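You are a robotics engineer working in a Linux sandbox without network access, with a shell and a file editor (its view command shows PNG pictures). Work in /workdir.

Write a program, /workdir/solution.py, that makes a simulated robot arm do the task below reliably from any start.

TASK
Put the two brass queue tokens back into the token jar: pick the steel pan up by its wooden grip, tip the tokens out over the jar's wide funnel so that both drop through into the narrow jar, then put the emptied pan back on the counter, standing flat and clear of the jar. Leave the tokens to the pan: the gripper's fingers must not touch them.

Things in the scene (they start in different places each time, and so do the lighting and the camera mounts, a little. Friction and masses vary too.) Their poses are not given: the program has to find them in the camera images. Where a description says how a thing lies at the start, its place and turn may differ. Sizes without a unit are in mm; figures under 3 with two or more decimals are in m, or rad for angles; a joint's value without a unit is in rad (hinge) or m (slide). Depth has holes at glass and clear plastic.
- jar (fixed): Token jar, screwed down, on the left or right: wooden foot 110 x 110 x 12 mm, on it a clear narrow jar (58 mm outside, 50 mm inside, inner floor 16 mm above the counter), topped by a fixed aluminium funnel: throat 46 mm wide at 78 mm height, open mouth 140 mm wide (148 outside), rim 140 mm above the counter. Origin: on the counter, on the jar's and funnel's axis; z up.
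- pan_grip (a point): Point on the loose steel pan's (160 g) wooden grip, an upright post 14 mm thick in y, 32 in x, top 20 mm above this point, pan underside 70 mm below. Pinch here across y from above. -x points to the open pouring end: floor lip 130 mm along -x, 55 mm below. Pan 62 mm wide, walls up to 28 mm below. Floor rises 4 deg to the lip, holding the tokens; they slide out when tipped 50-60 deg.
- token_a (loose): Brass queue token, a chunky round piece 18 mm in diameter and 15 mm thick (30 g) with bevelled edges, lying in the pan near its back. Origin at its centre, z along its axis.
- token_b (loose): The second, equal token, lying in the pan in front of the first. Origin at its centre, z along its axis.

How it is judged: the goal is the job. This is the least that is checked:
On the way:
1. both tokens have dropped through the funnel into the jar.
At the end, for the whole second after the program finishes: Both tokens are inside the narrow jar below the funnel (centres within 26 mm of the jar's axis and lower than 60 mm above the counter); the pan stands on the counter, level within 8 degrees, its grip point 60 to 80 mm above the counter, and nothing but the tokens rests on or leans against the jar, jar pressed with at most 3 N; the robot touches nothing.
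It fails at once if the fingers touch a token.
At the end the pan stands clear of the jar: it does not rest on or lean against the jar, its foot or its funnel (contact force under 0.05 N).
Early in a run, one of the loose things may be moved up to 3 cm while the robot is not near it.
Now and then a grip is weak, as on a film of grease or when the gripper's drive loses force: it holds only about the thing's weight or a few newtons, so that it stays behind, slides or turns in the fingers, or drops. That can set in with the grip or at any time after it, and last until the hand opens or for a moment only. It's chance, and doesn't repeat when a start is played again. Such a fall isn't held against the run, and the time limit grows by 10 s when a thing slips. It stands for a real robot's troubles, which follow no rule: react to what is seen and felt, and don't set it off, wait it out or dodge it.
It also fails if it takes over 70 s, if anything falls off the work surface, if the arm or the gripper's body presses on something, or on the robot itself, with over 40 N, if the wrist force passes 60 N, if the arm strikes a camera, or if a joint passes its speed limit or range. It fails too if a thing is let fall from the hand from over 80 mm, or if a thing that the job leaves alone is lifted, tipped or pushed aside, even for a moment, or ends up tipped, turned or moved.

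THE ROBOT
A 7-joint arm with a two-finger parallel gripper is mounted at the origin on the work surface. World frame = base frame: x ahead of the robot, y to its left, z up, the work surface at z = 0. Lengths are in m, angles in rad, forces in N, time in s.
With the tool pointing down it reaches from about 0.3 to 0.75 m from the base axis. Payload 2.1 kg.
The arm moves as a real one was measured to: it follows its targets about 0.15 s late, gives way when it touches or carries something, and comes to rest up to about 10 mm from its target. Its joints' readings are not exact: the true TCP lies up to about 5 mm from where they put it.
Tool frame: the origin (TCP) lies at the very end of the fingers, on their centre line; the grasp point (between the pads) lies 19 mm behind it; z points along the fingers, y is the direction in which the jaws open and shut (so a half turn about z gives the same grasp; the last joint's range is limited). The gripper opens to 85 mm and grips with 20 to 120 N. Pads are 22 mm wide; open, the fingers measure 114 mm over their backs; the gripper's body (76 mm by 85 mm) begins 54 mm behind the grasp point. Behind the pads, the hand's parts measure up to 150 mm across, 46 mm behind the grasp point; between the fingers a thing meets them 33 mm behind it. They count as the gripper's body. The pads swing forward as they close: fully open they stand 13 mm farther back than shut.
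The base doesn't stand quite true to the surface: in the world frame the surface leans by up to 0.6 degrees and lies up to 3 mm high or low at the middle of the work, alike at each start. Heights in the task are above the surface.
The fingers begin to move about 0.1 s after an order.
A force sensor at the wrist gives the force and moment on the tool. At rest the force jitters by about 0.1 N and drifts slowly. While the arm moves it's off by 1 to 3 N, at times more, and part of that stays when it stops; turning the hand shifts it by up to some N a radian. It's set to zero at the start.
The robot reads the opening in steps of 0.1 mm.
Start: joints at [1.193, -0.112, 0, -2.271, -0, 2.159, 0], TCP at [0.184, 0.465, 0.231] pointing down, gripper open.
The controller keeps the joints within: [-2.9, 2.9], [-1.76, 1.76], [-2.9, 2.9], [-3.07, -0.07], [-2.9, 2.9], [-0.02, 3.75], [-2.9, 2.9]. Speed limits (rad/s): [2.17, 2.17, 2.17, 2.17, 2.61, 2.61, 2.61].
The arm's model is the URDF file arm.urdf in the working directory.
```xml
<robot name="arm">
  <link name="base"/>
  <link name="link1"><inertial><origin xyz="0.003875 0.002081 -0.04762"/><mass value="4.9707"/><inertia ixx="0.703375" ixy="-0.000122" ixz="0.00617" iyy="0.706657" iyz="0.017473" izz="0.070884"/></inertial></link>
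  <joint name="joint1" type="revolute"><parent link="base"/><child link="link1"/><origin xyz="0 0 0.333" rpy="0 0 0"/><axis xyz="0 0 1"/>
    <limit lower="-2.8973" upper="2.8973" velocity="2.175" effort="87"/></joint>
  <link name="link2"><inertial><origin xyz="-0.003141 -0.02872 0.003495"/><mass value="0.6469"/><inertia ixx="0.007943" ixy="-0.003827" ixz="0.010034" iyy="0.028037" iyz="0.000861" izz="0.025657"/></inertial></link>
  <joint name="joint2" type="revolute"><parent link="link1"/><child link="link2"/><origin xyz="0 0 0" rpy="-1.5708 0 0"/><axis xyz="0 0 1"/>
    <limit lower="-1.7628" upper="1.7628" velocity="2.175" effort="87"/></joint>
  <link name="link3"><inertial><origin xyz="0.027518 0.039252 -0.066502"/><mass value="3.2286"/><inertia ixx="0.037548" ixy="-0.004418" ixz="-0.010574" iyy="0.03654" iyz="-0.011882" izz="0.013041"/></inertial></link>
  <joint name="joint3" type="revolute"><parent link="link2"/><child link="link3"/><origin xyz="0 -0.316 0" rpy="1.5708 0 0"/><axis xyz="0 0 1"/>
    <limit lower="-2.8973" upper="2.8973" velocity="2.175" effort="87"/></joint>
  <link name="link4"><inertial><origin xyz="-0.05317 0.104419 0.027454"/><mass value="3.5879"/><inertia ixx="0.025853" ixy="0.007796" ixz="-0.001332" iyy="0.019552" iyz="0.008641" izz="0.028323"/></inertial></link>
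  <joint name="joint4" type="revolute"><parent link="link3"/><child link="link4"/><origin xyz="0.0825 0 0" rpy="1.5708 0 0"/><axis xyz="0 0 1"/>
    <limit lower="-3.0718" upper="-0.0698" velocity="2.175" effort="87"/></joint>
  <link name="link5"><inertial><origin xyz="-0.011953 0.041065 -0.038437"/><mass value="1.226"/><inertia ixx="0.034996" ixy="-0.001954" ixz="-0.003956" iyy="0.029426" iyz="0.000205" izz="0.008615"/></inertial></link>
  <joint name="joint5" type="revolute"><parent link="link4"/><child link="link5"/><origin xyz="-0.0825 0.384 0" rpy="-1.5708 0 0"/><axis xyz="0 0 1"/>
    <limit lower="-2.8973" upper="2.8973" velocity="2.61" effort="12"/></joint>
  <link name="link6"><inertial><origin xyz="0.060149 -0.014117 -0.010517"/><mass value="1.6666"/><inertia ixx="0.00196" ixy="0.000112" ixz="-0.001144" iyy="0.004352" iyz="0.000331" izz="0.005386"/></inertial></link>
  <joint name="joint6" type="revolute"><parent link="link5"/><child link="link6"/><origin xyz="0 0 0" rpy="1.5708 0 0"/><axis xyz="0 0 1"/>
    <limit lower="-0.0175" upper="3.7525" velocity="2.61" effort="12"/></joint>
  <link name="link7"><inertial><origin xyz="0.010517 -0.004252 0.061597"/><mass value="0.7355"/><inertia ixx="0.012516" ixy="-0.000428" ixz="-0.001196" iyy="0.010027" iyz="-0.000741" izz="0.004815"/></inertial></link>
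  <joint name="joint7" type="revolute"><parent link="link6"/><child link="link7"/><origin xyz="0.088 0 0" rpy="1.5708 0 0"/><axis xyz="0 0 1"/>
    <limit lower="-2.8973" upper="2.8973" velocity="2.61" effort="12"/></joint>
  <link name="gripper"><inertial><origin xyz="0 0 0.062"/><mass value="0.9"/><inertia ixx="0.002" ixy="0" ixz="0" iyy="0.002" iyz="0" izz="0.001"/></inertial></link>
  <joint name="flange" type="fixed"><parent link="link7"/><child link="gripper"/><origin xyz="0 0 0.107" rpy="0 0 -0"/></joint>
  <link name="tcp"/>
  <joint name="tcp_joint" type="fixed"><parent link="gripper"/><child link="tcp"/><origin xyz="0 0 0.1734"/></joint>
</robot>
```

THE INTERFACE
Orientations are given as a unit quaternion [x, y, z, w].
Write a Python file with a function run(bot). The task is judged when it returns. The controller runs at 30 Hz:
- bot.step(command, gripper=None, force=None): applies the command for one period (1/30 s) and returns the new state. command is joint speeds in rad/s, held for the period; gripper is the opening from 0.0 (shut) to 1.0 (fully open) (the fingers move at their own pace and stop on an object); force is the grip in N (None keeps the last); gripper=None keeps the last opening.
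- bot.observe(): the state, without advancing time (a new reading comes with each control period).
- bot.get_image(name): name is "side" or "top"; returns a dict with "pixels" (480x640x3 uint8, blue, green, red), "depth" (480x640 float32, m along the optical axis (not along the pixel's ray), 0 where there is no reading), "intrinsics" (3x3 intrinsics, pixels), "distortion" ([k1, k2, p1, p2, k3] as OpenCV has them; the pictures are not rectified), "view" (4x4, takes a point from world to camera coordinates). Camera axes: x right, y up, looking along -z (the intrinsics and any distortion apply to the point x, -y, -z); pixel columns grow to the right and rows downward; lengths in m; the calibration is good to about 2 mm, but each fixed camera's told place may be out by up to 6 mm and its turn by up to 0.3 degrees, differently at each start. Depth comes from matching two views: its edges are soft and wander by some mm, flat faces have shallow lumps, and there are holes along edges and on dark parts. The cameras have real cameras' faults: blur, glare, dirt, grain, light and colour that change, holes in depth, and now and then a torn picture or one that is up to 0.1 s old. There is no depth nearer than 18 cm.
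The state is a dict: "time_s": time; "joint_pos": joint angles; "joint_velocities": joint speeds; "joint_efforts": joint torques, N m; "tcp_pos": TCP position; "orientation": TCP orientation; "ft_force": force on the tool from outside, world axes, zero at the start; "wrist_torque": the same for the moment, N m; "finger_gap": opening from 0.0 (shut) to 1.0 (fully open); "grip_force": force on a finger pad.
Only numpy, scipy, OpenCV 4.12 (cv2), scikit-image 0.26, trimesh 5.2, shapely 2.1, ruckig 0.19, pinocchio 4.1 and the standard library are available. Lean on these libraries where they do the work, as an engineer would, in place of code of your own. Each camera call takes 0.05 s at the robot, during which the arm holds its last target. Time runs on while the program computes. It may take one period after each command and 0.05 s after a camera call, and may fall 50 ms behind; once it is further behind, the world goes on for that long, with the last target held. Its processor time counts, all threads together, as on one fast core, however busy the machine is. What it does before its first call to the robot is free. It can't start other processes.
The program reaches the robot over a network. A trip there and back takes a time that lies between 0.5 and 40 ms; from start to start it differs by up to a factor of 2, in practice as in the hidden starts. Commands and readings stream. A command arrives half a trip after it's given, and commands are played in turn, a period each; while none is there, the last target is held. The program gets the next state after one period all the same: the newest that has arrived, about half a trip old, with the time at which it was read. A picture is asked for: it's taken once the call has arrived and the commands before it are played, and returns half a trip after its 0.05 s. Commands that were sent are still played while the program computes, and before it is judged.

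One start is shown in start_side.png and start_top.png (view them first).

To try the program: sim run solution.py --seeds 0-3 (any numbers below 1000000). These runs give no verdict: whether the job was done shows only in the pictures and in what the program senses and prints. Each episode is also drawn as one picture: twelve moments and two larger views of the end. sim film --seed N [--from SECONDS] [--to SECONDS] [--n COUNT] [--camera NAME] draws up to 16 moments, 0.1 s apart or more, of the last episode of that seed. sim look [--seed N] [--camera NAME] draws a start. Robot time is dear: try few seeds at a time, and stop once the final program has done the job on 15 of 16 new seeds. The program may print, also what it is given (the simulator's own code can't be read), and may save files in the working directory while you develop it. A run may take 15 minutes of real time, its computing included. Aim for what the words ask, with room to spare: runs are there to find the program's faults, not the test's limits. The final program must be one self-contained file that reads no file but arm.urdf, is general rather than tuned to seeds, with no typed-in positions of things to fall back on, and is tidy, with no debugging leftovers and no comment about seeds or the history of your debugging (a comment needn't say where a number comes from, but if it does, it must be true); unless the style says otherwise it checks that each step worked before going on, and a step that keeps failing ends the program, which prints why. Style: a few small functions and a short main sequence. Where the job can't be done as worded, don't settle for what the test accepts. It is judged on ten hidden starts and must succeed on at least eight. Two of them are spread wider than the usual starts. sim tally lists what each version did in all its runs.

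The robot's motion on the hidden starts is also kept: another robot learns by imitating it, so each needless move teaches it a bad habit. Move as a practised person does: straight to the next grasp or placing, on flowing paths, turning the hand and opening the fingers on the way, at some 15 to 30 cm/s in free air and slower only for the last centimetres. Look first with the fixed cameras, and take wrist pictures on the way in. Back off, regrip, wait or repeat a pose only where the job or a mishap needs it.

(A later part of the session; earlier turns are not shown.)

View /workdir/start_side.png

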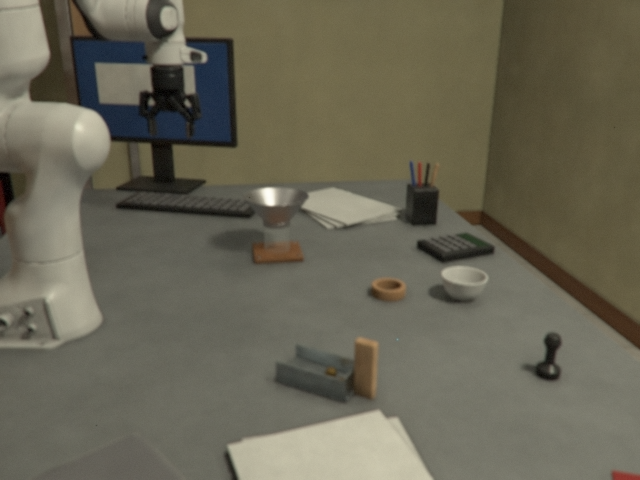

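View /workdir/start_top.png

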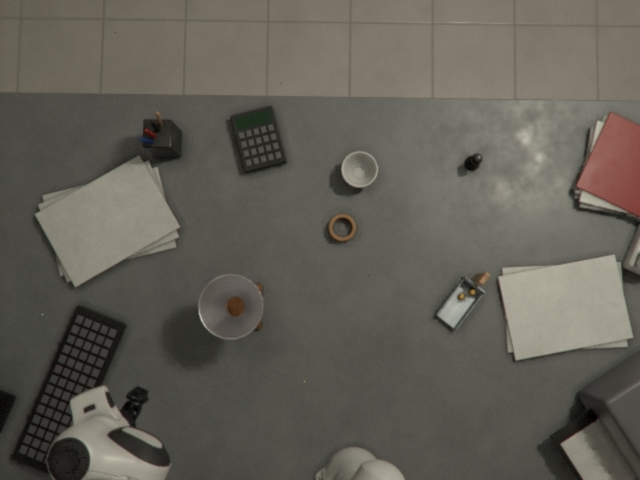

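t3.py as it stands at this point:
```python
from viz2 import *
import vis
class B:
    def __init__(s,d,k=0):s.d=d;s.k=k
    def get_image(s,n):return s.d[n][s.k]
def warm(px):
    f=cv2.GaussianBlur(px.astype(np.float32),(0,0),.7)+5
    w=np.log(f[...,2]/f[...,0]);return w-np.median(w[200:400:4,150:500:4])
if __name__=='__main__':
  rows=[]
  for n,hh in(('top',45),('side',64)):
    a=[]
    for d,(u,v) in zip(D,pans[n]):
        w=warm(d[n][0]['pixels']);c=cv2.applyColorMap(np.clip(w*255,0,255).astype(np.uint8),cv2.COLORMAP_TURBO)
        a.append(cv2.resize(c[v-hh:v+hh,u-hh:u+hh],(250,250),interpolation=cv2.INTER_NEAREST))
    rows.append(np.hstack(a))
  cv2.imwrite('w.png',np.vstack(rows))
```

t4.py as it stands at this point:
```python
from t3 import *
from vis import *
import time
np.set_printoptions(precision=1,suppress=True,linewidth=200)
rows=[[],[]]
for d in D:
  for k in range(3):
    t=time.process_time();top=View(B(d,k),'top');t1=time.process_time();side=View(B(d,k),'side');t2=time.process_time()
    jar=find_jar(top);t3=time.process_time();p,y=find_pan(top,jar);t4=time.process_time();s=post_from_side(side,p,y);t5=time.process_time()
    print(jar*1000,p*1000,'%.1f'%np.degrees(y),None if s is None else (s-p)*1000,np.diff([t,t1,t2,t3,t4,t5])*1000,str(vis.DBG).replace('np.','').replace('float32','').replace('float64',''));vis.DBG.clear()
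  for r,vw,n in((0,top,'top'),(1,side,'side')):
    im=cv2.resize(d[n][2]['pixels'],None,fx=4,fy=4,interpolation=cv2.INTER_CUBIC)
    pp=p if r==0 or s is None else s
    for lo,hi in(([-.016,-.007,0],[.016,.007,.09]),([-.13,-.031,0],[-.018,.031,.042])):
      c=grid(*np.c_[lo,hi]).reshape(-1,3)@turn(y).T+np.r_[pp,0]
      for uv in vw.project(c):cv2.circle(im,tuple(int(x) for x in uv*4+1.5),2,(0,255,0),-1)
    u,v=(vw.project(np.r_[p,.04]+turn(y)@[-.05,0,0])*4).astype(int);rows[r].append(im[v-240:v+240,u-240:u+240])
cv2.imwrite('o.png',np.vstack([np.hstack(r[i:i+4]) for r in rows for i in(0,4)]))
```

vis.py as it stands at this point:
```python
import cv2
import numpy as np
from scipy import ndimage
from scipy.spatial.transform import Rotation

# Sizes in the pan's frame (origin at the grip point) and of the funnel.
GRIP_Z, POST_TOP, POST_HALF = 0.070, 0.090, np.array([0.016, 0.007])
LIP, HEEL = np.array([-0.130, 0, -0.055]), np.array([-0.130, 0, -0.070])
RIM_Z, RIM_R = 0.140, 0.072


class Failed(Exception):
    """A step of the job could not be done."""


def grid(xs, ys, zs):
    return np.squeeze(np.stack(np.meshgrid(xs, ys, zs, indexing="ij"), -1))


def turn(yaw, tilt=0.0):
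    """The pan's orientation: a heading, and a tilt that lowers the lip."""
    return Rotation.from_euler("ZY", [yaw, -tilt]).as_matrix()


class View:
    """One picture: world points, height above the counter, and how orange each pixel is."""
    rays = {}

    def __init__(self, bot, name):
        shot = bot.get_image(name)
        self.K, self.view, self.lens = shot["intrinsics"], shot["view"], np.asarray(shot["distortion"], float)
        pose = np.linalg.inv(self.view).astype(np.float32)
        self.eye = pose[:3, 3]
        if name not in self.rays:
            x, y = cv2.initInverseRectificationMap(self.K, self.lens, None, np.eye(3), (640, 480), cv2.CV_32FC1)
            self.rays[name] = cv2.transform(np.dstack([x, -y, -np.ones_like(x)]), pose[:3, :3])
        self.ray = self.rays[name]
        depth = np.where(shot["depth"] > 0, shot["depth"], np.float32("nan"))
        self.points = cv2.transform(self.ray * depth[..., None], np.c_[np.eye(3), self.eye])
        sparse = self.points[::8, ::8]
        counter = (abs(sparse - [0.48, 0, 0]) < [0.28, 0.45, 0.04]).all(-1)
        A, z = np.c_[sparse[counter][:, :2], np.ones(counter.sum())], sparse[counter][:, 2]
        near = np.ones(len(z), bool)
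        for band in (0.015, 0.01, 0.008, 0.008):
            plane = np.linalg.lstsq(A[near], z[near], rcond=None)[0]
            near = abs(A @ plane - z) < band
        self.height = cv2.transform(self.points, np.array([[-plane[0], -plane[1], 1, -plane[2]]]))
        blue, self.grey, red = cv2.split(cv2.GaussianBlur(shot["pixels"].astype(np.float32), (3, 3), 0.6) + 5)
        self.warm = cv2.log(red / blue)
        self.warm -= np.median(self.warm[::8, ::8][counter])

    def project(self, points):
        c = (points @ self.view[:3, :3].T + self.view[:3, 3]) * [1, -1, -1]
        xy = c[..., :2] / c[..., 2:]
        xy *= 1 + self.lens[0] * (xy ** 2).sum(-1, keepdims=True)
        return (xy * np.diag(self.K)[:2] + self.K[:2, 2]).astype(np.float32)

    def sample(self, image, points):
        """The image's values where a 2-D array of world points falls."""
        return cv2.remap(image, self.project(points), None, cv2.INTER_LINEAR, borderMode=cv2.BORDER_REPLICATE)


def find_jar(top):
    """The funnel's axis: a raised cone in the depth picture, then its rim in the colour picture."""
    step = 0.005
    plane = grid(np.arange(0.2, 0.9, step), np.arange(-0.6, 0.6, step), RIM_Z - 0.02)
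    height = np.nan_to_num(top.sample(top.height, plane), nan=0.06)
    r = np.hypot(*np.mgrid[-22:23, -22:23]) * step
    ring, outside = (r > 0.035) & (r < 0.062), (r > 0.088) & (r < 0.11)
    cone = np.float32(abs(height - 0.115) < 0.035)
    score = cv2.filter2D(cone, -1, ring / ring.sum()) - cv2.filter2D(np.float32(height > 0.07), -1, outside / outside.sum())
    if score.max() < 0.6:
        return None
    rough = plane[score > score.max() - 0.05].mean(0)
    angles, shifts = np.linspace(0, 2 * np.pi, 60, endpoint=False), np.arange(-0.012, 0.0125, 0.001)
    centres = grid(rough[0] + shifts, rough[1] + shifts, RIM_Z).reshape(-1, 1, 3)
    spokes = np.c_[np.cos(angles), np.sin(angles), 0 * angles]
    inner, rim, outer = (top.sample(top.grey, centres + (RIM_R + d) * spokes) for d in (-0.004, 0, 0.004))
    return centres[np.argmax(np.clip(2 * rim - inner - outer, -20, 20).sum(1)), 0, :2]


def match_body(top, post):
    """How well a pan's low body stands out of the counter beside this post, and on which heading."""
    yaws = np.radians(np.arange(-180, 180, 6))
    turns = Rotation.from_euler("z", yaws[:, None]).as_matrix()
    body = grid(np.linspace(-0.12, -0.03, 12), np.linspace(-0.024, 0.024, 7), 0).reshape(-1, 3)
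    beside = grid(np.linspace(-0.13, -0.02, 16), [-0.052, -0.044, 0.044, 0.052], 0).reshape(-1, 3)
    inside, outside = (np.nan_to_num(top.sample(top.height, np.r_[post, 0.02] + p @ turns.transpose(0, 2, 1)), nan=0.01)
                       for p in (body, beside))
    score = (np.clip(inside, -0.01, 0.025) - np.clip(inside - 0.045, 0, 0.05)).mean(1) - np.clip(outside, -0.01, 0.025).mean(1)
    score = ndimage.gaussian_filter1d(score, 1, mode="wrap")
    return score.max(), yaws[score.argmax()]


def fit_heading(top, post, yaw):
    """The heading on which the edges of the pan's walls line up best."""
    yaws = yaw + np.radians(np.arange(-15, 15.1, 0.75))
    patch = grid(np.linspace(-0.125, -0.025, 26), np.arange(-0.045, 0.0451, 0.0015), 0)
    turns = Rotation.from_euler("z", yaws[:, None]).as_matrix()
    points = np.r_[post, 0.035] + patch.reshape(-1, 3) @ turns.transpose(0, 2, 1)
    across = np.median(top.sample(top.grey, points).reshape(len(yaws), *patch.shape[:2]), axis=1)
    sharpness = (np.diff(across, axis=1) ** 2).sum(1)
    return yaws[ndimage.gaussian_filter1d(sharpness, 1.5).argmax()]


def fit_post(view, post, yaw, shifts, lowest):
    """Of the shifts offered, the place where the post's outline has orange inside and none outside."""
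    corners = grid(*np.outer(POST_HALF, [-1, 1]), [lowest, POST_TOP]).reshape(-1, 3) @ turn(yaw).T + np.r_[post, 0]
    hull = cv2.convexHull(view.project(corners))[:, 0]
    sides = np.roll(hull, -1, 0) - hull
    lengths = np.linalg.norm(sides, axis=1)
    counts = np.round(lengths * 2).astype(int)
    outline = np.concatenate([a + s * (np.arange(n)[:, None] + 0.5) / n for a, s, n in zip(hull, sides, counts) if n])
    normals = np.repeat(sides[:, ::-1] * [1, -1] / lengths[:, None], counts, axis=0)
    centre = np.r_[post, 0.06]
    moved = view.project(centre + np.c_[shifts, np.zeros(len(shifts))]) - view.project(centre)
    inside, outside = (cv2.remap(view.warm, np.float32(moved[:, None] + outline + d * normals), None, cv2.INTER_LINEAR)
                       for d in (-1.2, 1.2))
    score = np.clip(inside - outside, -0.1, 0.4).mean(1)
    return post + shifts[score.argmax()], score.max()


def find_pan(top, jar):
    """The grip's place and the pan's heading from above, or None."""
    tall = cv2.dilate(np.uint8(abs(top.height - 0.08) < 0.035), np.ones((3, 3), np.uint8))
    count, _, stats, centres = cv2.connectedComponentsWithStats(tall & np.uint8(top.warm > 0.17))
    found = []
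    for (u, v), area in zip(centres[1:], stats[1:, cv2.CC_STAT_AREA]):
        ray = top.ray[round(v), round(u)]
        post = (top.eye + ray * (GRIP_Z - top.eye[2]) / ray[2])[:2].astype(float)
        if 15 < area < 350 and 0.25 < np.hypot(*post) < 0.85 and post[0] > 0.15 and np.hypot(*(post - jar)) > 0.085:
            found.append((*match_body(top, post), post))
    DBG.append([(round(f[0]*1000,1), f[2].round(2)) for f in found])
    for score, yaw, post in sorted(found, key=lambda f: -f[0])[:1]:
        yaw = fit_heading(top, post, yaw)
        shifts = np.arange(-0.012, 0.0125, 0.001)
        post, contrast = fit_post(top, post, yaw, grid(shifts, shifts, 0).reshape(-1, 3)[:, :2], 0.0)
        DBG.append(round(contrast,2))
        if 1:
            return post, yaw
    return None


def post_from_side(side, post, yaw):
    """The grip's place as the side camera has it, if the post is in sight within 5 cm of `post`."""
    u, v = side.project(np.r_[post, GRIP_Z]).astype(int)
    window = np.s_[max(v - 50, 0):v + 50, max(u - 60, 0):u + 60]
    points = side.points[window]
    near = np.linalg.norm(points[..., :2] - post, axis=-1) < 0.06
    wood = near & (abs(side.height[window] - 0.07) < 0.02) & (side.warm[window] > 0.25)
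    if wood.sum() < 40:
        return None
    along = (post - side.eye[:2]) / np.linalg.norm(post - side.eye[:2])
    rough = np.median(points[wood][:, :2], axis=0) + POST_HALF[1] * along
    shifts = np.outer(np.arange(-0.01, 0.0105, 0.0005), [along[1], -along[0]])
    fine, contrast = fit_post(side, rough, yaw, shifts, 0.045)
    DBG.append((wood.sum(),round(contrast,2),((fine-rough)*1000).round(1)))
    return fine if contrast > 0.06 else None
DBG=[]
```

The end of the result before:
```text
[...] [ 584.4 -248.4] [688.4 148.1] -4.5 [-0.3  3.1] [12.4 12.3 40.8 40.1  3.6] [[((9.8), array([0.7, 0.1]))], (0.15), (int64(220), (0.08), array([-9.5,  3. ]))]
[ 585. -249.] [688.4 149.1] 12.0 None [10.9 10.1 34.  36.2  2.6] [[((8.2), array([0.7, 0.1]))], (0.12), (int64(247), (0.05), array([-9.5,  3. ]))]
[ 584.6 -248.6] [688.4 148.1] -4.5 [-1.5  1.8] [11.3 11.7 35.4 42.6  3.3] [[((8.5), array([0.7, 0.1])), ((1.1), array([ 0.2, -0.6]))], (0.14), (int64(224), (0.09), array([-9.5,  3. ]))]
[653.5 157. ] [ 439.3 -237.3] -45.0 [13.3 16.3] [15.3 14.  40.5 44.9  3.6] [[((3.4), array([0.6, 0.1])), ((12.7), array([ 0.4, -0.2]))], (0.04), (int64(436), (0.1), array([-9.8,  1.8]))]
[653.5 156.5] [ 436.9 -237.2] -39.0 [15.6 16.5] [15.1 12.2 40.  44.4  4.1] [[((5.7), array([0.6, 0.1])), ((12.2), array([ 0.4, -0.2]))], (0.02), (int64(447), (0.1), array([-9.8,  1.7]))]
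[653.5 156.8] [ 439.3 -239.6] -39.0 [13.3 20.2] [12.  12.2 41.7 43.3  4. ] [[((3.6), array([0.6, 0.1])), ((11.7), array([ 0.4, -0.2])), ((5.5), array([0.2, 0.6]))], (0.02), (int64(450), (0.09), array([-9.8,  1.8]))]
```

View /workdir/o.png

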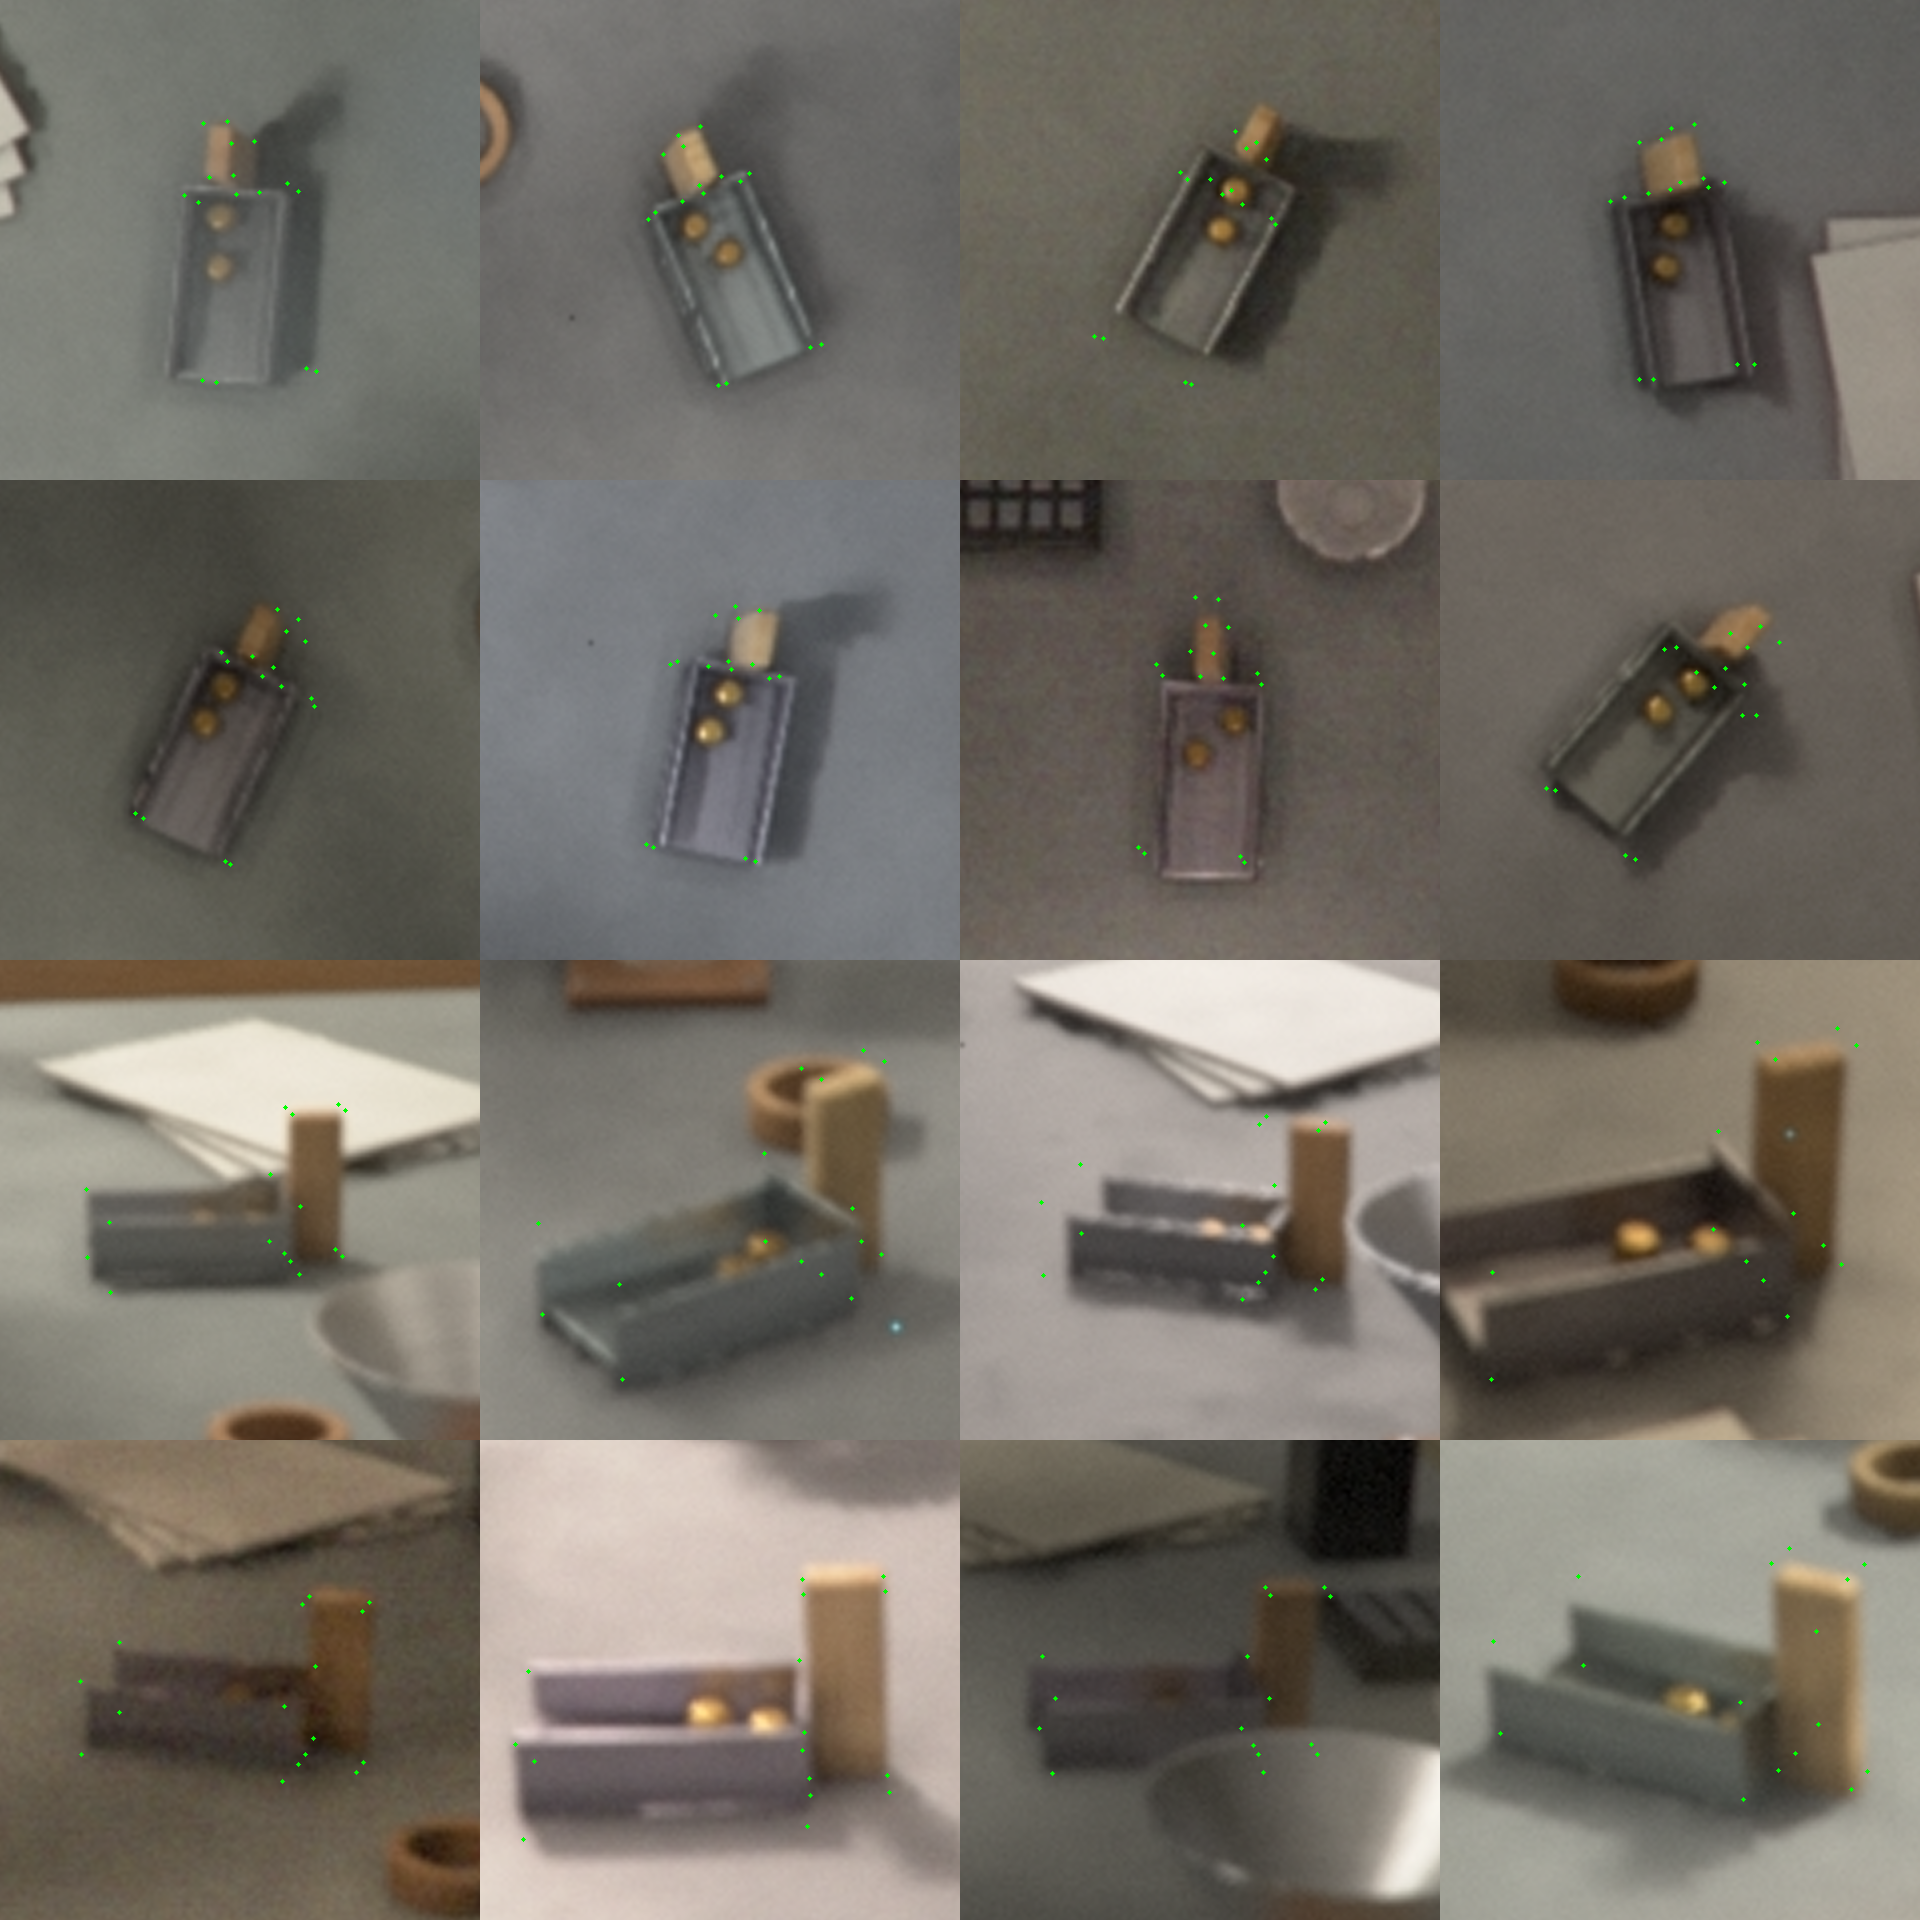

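```bash
cd /workdir; cat > t5.py <<'E'
from t3 import *
from vis import *
top=View(B(D[0],0),'top')
print(top.ray[[10,240,400],[10,320,600]]); im=D[0]['top'][0]
print(np.nanmax(abs(top.points-cloud(im))))
p=top.points[100:400:100,100:600:200];print(top.project(p))
h=cv2.convexHull(np.float32([[0,0],[1,0],[1,1],[0,1]]));print(h[:,0])
print(grid(*np.outer(POST_HALF, [-1, 1]), [0, POST_TOP]).reshape(-1, 3))
E
python3 t5.py
```

```text
[[ 0.48835674  0.5177637  -0.9621331 ]
 [ 0.1078265   0.01104352 -0.99447984]
 [-0.15762551 -0.44716978 -1.0172292 ]]
2.7672958013980065e-07
[[[100.00001  100.00002 ]
  [300.       100.00003 ]
  [500.       100.      ]]

 [[ 99.99999  200.      ]
  [300.       200.00002 ]
  [500.00003  199.99998 ]]

 [[100.000015 300.      ]
  [300.       300.      ]
  [500.00003  300.      ]]]
[[0. 0.]
 [1. 0.]
 [1. 1.]
 [0. 1.]]
[[-0.016 -0.007  0.   ]
 [-0.016 -0.007  0.09 ]
 [-0.016  0.007  0.   ]
 [-0.016  0.007  0.09 ]
 [ 0.016 -0.007  0.   ]
 [ 0.016 -0.007  0.09 ]
 [ 0.016  0.007  0.   ]
 [ 0.016  0.007  0.09 ]]
```

```bash
cd /workdir; cat > t5.py <<'E'
from t3 import *
from vis import *
top=View(B(D[5],0),'top')
post=np.array([.465,-.138]);yaw=-.17
corners = grid(*np.outer(POST_HALF, [-1, 1]), [0, POST_TOP]).reshape(-1, 3) @ turn(yaw).T + np.r_[post, 0]
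pr=top.project(corners);print(pr,pr.flags['C_CONTIGUOUS']);hull = cv2.convexHull(pr)[:, 0];print(hull)
np.set_printoptions(precision=1,suppress=True,linewidth=250)
print((top.warm[262:286,400:420]*100).astype(int))
E
python3 t5.py
```

```text
[[404.88278 282.14087]
 [410.2721  280.78842]
 [399.29834 281.2734 ]
 [404.3343  279.86612]
 [406.72433 269.39676]
 [412.22028 267.24194]
 [401.14923 268.531  ]
 [406.29303 266.32156]] True
[[412.22028 267.24194]
 [410.2721  280.78842]
 [404.88278 282.14087]
 [399.29834 281.2734 ]
 [401.14923 268.531  ]
 [406.29303 266.32156]]
[[ 1  1  1  1  1  1  1  1  0  0  0  0  0  0  0  0  0  0  0  0]
 [ 1  1  1  1  1  1  1  1  0  0  0  0  0  0  0  0  0  0  0  0]
 [ 1  1  1  1  0  0  1  1  1  1  1  1  0  0  0  0  0  0  0  0]
 [ 1  0  0  0  0  1  1  1  2  3  4  4  3  2  2  1  0  0  0  0]
 [ 0  0  1  0  1  2  3  4  6  9 10 11 10  8  6  3  1  0  0  0]
 [ 0  0  1  2  3  5  8 10 14 18 21 23 22 19 14  8  3  1  0  0]
 [ 1  1  2  3  7 11 14 18 22 26 31 34 33 29 23 15  7  3  0  0]
 [ 1  1  3  6 12 17 21 24 28 33 38 41 40 37 30 21 11  3  0  0]
 [ 1  2  4 10 17 22 26 28 32 37 41 45 44 40 33 24 12  4  0  0]
 [ 1  2  6 13 20 25 28 31 34 38 43 45 44 40 34 25 12  3  0  0]
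 [ 1  3  7 15 22 27 30 32 35 39 43 45 43 39 33 23 10  3  0  0]
 [ 1  3  9 17 24 28 31 33 36 39 43 44 42 37 31 20  8  2  0  0]
 [ 1  4 10 19 25 29 32 34 36 40 42 43 40 35 29 17  6  1  0  0]
 [ 2  5 12 20 26 30 32 35 37 40 42 42 39 34 28 15  5  1  0  0]
 [ 2  6 14 22 27 30 32 35 38 41 43 42 38 33 26 13  4  0  0  0]
 [ 1  7 16 24 28 31 33 36 39 42 44 42 38 33 24 11  3  0  0  0]
 [ 2  8 17 24 28 31 33 35 38 41 43 41 37 32 22 10  2  0  0  0]
 [ 2  8 16 23 26 29 31 33 36 38 39 37 34 30 20  8  2  0  0  0]
 [ 2  6 13 18 22 25 28 30 31 33 34 32 30 27 16  6  2  0  0  1]
 [ 2  5  9 13 17 20 22 24 25 26 27 27 25 20 10  3  0  0  0  0]
 [ 3  6 10 13 15 15 16 16 17 17 17 17 14  9  4  1  0  0  0  0]
 [ 9 15 19 20 18 15 11 10  9  8  7  6  4  3  1  0  0  0  0  0]
 [24 34 39 39 34 24 14  7  4  2  1  0  0  0  0  0  0  0  0  0]
 [42 51 53 53 49 39 23  9  2  0 -1 -1 -1 -2 -2 -2 -1 -1  0  0]]
```

```bash
cd /workdir; sed -i 's/^for d in D:/for d in D:\n  View.rays.clear()/' t4.py; sed -i 's/for d in (-1.2, 1.2))/for d in (-1.6, 1.6))/' vis.py; python3 t4.py
```

View /workdir/o.png

```text
[ 567.7 -159.4] [590.3 311.5] 6.8 [-4.6  8.2] [168.2 140.7  40.   39.2   3.7] [[((13.2), array([0.6, 0.3]))], (0.17), (int64(142), (0.16), array([ 1.5, -0.3]))]
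[ 543.1 -195.1] [590.4 312.2] 3.7 [-5.5  6.5] [21.5 16.4 40.5 35.6  2.5] [[((9.1), array([0.6, 0.3]))], (0.17), (int64(159), (0.17), array([ 2.4, -0.5]))]
[ 567.5 -159.5] [589.7 311.5] 6.0 [-4.2  7.8] [ 8.6  8.6 27.6 28.4  2.5] [[((9.2), array([0.6, 0.3]))], (0.17), (int64(150), (0.16), array([ 1.5, -0.3]))]
[564.5 245.5] [ 564.1 -110.6] 21.0 [  4.2 -12.8] [111.9 107.   39.6  35.    3.8] [[((8.1), array([ 0.6, -0.1]))], (0.23), (int64(325), (0.11), array([ 0.5, -0.1]))]
[564.5 245.5] [ 564.1 -110. ] 21.0 [  4.5 -13.3] [17.8 17.1 40.1 36.7  4.2] [[((9.0), array([ 0.6, -0.1]))], (0.23), (int64(347), (0.11), array([0., 0.]))]
[564.6 245.4] [ 564.2 -110.2] 21.0 [  4.4 -12. ] [12.  12.1 40.7 34.4  3.4] [[((9.1), array([ 0.6, -0.1]))], (0.23), (int64(379), (0.12), array([-1. ,  0.3]))]
[ 601.7 -104.7] [575.7 169.1] -27.0 [-6.5  8.5] [107.2 105.5  41.1  39.1   3.3] [[((11.5), array([0.6, 0.2])), ((5.1), array([0.2, 0.6]))], (0.28), (int64(233), (0.2), array([ 1. , -0.2]))]
[ 601.7 -105.1] [575.9 169.6] -27.0 [-7.6  4.4] [21.9 22.6 41.5 41.4  3.4] [[((7.1), array([ 0.8, -0.3])), ((9.2), array([0.6, 0.2])), ((0.2), array([ 0.2, -0.6]))], (0.3), (int64(198), (0.2), array([ 2.4, -0.6]))]
[ 601.5 -104.5] [575.3 169. ] -27.0 [-6.3  7.1] [11.1 11.8 38.6 42.4  3.5] [[((5.2), array([ 0.8, -0.3])), ((11.1), array([0.6, 0.2])), ((1.7), array([ 0.2, -0.6]))], (0.29), (int64(157), (0.2), array([ 4.9, -1.1]))]
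[564.1 117.1] [ 544.4 -263.4] 9.8 [0.5 8. ] [117.4 116.7  33.8  37.9   3.9] [[((9.9), array([ 0.5, -0.3])), ((4.3), array([0.2, 0.6]))], (0.27), (int64(534), (0.12), array([-0.9,  0.3]))]
[563.8 116.9] [ 544.3 -263. ] 10.5 [0.3 7.1] [16.  10.4 36.1 40.8  3.8] [[((14.0), array([ 0.5, -0.3])), ((6.8), array([0.2, 0.7]))], (0.26), (int64(522), (0.13), array([-0.5,  0.2]))]
[564.7 117.8] [ 544.3 -263. ] 10.5 [0.4 7.4] [12.8  9.8 35.  34.1  3.6] [[((11.3), array([ 0.5, -0.3])), ((4.8), array([0.2, 0.7]))], (0.26), (int64(523), (0.13), array([-0.9,  0.3]))]
[ 631.4 -294.6] [606.4 142.1] -24.8 [-0.5 -0.5] [106.  105.   36.8  39.2   3.1] [[((2.2), array([ 0.8, -0.3])), ((11.0), array([0.6, 0.1]))], (0.32), (int64(162), (0.23), array([ 4.4, -1. ]))]
[ 630.9 -294.1] [606.3 142.5] -24.0 [-0.8 -1. ] [15.5 11.6 40.7 40.5  3.2] [[((3.0), array([ 0.8, -0.3])), ((14.2), array([0.6, 0.1]))], (0.32), (int64(194), (0.23), array([ 2.9, -0.7]))]
[ 630.9 -294.1] [606.8 142.1] -24.8 [-1.8 -2.3] [16.3 11.4 39.4 42.   3.6] [[((4.1), array([ 0.8, -0.3])), ((13.3), array([0.6, 0.1]))], (0.32), (int64(159), (0.24), array([ 5.4, -1.3]))]
[512.5 281.5] [ 464.8 -146. ] -12.0 [-1.  -3.6] [107.2 107.4  41.7  33.4   2.8] [[((10.3), array([ 0.5, -0.1]))], (0.22), (int64(333), (0.16), array([ 1. , -0.2]))]
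[511.6 283.4] [ 465.3 -145.5] -12.8 [-1.8 -4.1] [14.2  9.5 39.4 32.7  3.9] [[((13.0), array([ 0.5, -0.1]))], (0.22), (int64(366), (0.16), array([ 0.5, -0.1]))]
[511. 284.] [ 465.5 -146.2] -12.8 [-2.1 -4. ] [11.3 11.5 37.8 36.4  2.9] [[((10.9), array([ 0.5, -0.1]))], (0.22), (int64(327), (0.16), array([ 2. , -0.4]))]
[ 584. -248.] [680.5 148.5] -3.0 [2.9 8.1] [112.  114.3  39.5  35.7   3.3] [[((8.8), array([0.7, 0.1]))], (0.24), (int64(220), (0.18), array([ 2.9, -0.9]))]
[ 585. -249.] [680.5 148.5] -3.0 [2.8 7. ] [10.9 10.8 39.6 35.3  3.5] [[((7.5), array([0.7, 0.1]))], (0.22), (int64(247), (0.19), array([ 1.4, -0.4]))]
[ 584.6 -248.6] [680.5 148.5] -3.7 [2.4 6.4] [12.7 13.6 40.1 43.7  3.3] [[((8.4), array([0.7, 0.1])), ((1.0), array([ 0.2, -0.6]))], (0.22), (int64(223), (0.19), array([ 3.3, -1. ]))]
[653.5 157. ] [ 455.7 -238.6] -39.8 [-5.9  9.9] [105.9 105.8  40.3  35.9   4. ] [[((12.3), array([ 0.5, -0.2]))], (0.23), (int64(436), (0.16), array([0., 0.]))]
[653.5 156.5] [ 455.3 -238.6] -39.0 [-5.4 10.2] [11.6 11.3 41.9 35.7  3.6] [[((12.6), array([ 0.5, -0.2]))], (0.24), (int64(451), (0.16), array([ 0.5, -0.1]))]
[653.5 156.8] [ 455.7 -239. ] -39.7 [-5.6 11.8] [12.5 12.1 41.  39.7  3.6] [[((11.9), array([ 0.5, -0.2])), ((6.2), array([0.2, 0.6]))], (0.23), (int64(456), (0.16), array([ 0.5, -0.1]))]
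```

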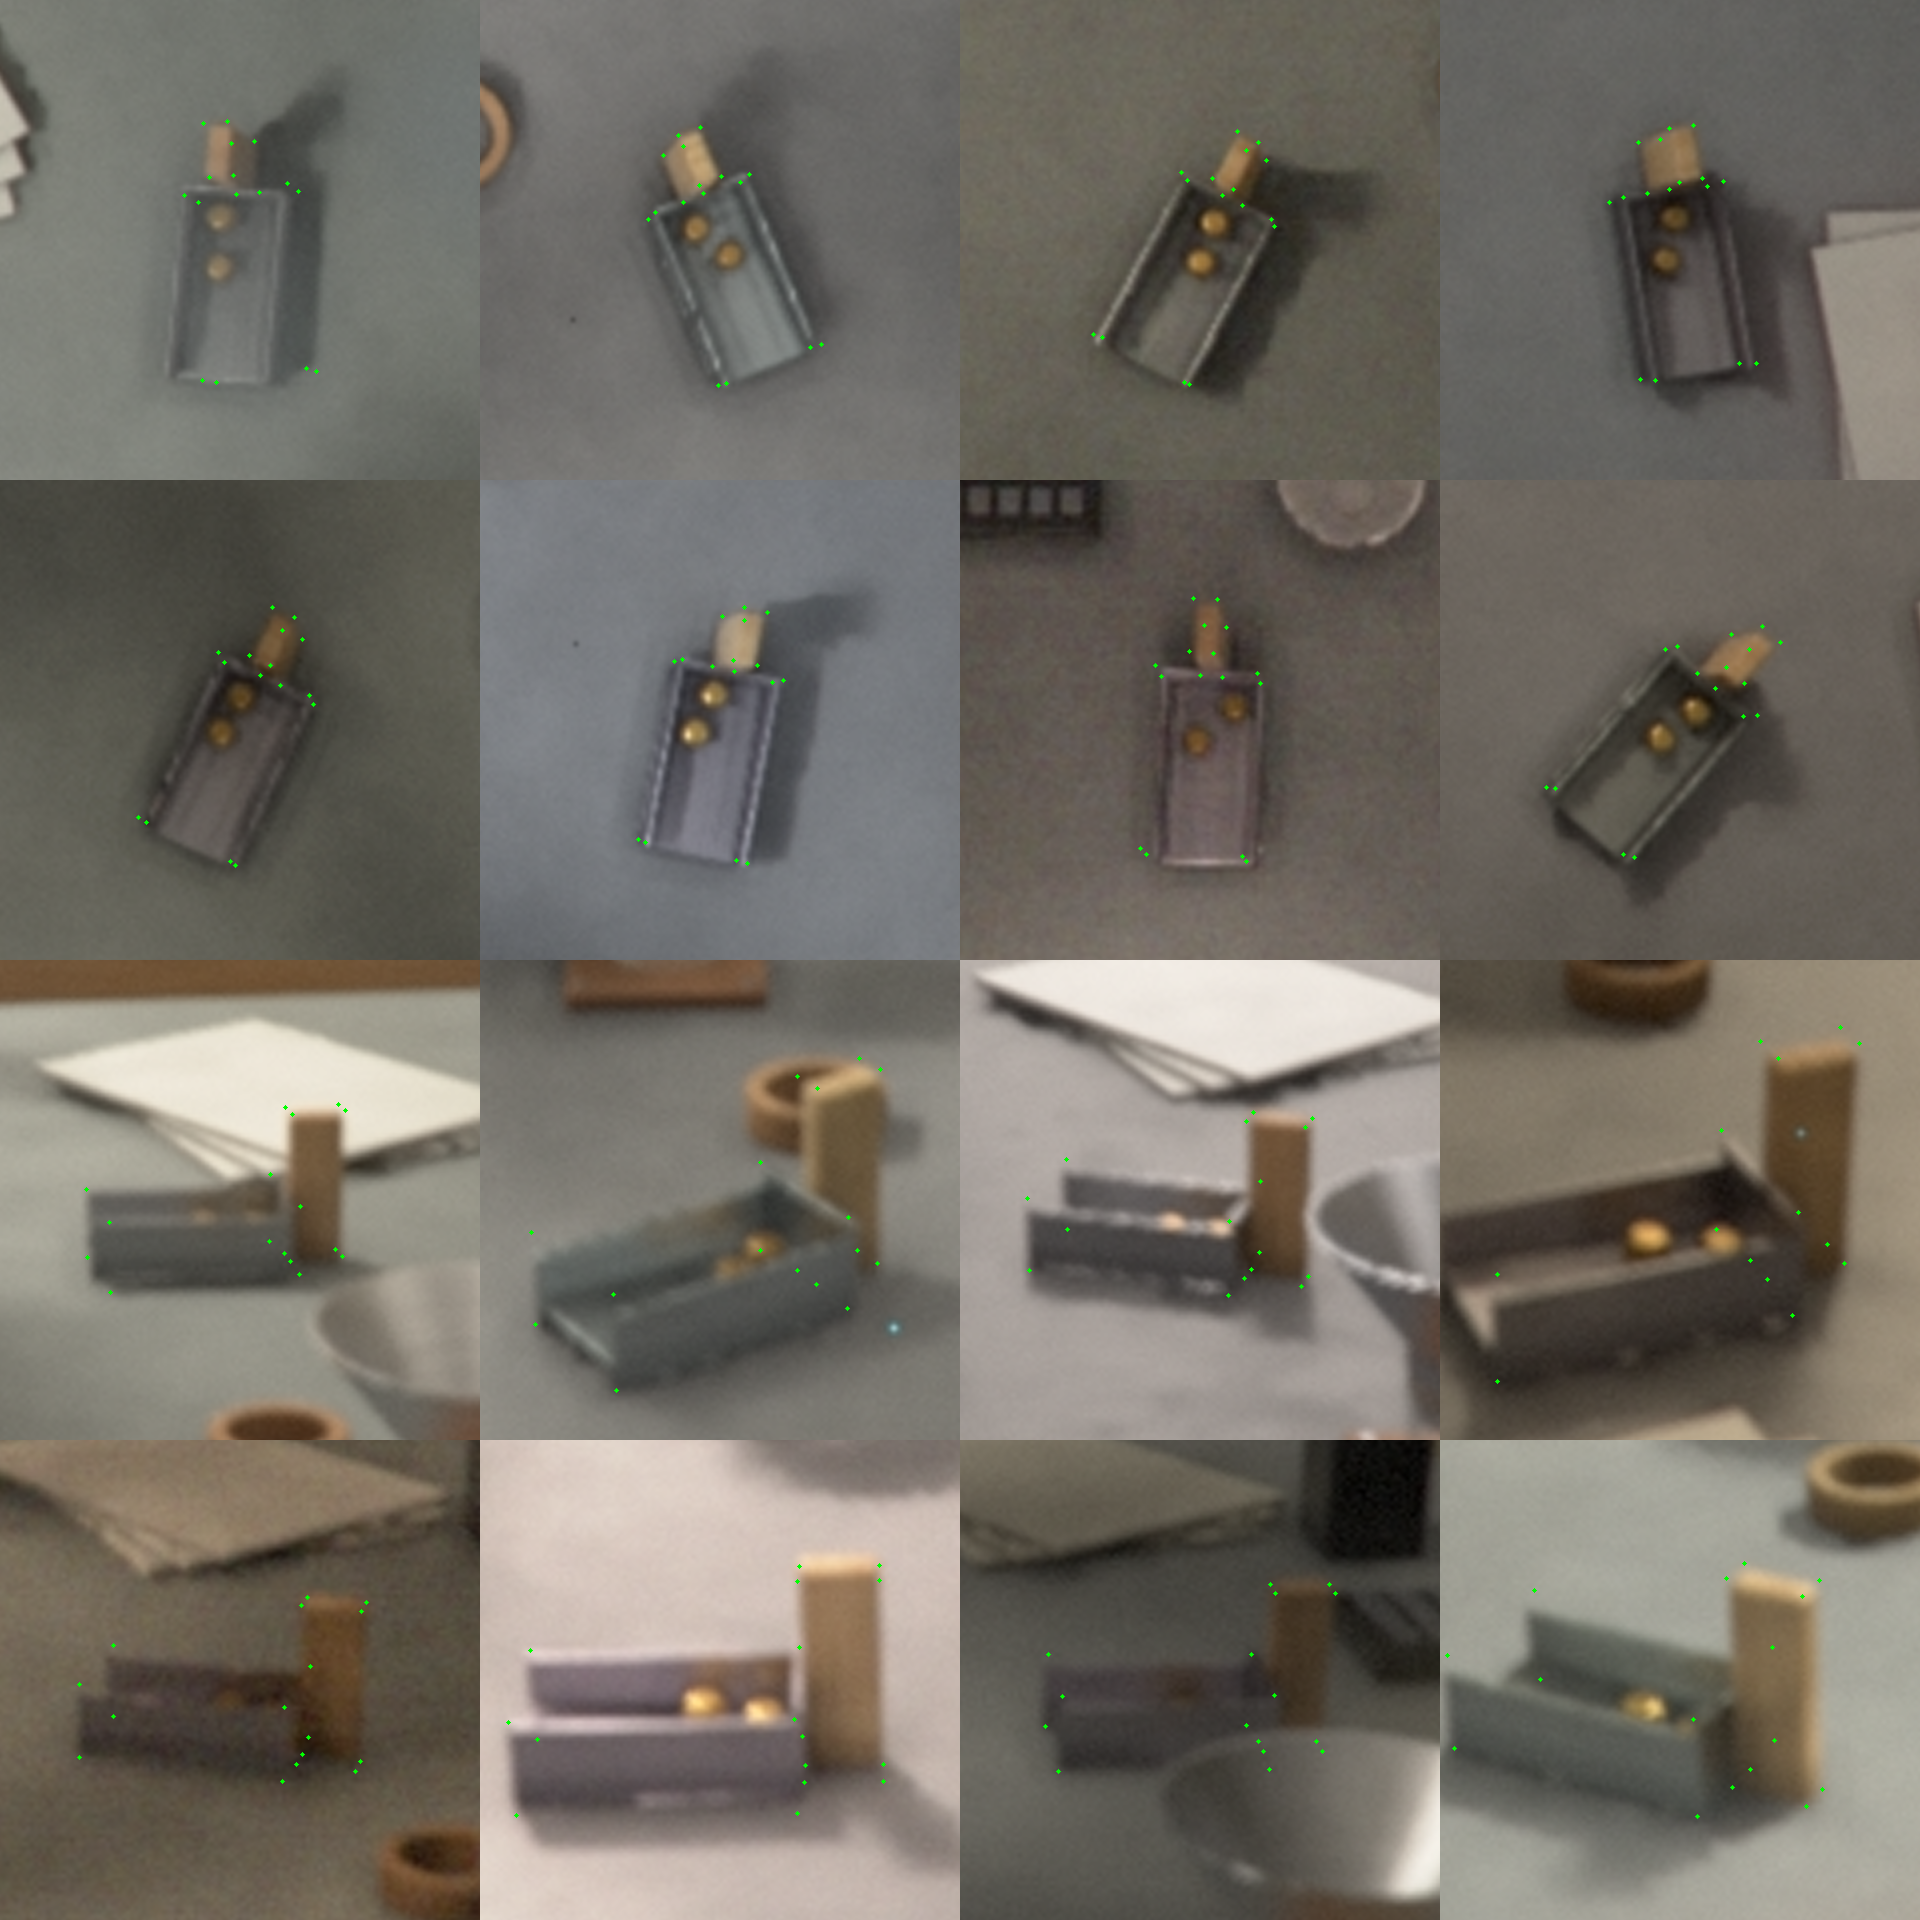

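```bash
cd /workdir; python3 - <<'E'
s=open('vis.py').read()
a=s.index('def fit_heading');b=s.index('def fit_post')
s=s[:a]+'''def fit_heading(top, post, yaw):
    """The heading on which the thin edges of the pan's walls line up best."""
    middle = np.r_[post, 0.035] + turn(yaw) @ [-0.075, 0, 0]
    yaws = yaw + np.radians(np.arange(-20, 20.1, 1))
    patch = grid(np.linspace(-0.045, 0.045, 24), np.arange(-0.052, 0.0521, 0.002), 0)
    turns = Rotation.from_euler("z", yaws[:, None]).as_matrix()
    grey = top.sample(top.grey, middle + patch.reshape(-1, 3) @ turns.transpose(0, 2, 1))
    ridges = np.diff(grey.reshape(len(yaws), *patch.shape[:2]), 2, axis=2)
    sharpness = (np.clip(ridges, -15, 15).mean(1) ** 2).sum(1)
    return yaws[ndimage.gaussian_filter1d(sharpness, 1.5).argmax()]


'''+s[b:]
s=s.replace("    rough = plane[score > score.max() - 0.05].mean(0)\n","    DBG.append(round(score.max(),2));cv2.imwrite('sc%d.png'%len(G),np.hstack([score*255,height*1500]));G.append(1)\n    rough = plane[score > score.max() - 0.05].mean(0)\n")+"G=[]\n"
open('vis.py','w').write(s)
E
python3 t4.py | cut -c1-60,95-140; python3 -c "
import cv2,numpy as np
cv2.imwrite('o.png',cv2.resize(np.vstack([cv2.imread('sc%d.png'%i) for i in(0,1)]),None,fx=3,fy=3))"; rm sc*.png
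```

View /workdir/o.png

```text
[ 567.7 -159.4] [590.3 311.5] -5.0 [-4.6  8.2] [158.  139.8 2), array([0.6, 0.3]))], (0.17), (int64(142), 
[ 543.1 -195.1] [590.4 312.2] -5.0 [-5.   6.4] [21.5 17.6 43ray([0.6, 0.3]))], (0.17), (int64(159), (0.18)
[ 567.5 -159.5] [589.7 311.5] -5.0 [-4.2  7.8] [11.8 13.7 41ray([0.6, 0.3]))], (0.17), (int64(150), (0.17)
[564.5 245.5] [ 564.1 -110.6] 21.0 [  4.2 -12.8] [110.1 111..1), array([ 0.6, -0.1]))], (0.23), (int64(325
[564.5 245.5] [ 564.1 -110. ] 21.0 [  4.5 -13.3] [19.5 12.  array([ 0.6, -0.1]))], (0.23), (int64(347), (0
[564.6 245.4] [ 564.2 -110.2] 21.0 [  4.4 -12. ] [10.7 12.7 array([ 0.6, -0.1]))], (0.23), (int64(379), (0
[ 601.7 -104.7] [575.7 169.1] -27.0 [-6.5  8.5] [113.9 114.3.5), array([0.6, 0.2])), ((5.1), array([0.2, 0
[ 601.7 -105.1] [575.9 169.6] -27.0 [-7.6  4.4] [11.4 12.  3rray([ 0.8, -0.3])), ((9.2), array([0.6, 0.2])
[ 601.5 -104.5] [575.3 169. ] -27.0 [-6.3  7.1] [12.2 12.9 4rray([ 0.8, -0.3])), ((11.1), array([0.6, 0.2]
[564.1 117.1] [ 544.4 -263.4] 10.0 [0.5 8. ] [104.4  98.7  4 array([ 0.5, -0.3])), ((4.3), array([0.2, 0.6
[563.8 116.9] [ 544.3 -263. ] 10.0 [0.3 7.1] [13.2 11.1 41.2ay([ 0.5, -0.3])), ((6.8), array([0.2, 0.7]))]
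[564.7 117.8] [ 544.3 -263. ] 10.0 [2.3 6.7] [11.5 11.3 33.7ay([ 0.5, -0.3])), ((4.8), array([0.2, 0.7]))]
[ 631.4 -294.6] [606.4 142.1] -24.0 [-0.5 -0.5] [108.5 123.6), array([ 0.8, -0.3])), ((11.0), array([0.6, 
[ 630.9 -294.1] [606.3 142.5] -24.0 [-0.8 -1. ] [12.9  8.8 3rray([ 0.8, -0.3])), ((14.2), array([0.6, 0.1]
[ 630.9 -294.1] [606.8 142.1] -24.0 [-1.8 -2.3] [11.4 11.2 4rray([ 0.8, -0.3])), ((13.3), array([0.6, 0.1]
[512.5 281.5] [ 464.8 -146. ] -12.0 [-1.  -3.6] [121.1 122.2.3), array([ 0.5, -0.1]))], (0.22), (int64(333
[511.6 283.4] [ 465.3 -145.5] -12.0 [-1.8 -4.1] [19.5 14.2 4array([ 0.5, -0.1]))], (0.22), (int64(366), (0
[511. 284.] [ 465.5 -146.2] -12.0 [-2.1 -4. ] [11.7 17.8 45.ray([ 0.5, -0.1]))], (0.23), (int64(327), (0.1
[ 584. -248.] [680.5 148.5] -3.0 [2.9 8.1] [105.9 102.2  33.rray([0.7, 0.1]))], (0.24), (int64(220), (0.18
[ 585. -249.] [680.5 148.5] -3.0 [2.8 7. ] [11.2 11.6 41.1 3[0.7, 0.1]))], (0.22), (int64(247), (0.19), ar
[ 584.6 -248.6] [680.5 148.5] -2.0 [2.4 6.4] [12.  11.8 42.5y([0.7, 0.1])), ((1.0), array([ 0.2, -0.6]))],
[653.5 157. ] [ 455.7 -238.6] -39.0 [-5.9  9.9] [115.7 101.6.3), array([ 0.5, -0.2]))], (0.23), (int64(436
[653.5 156.5] [ 455.3 -238.6] -39.0 [-5.4 10.2] [15.4 11.6 4array([ 0.5, -0.2]))], (0.24), (int64(451), (0
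[653.5 156.8] [ 455.7 -239. ] -39.0 [-5.6 11.8] [18.2 22.4 4array([ 0.5, -0.2])), ((6.2), array([0.2, 0.6]
[ WARN:0@1.090] global loadsave.cpp:1063 imwrite_ Unsupported depth image for selected encoder is fallbacked to CV_8U.
```

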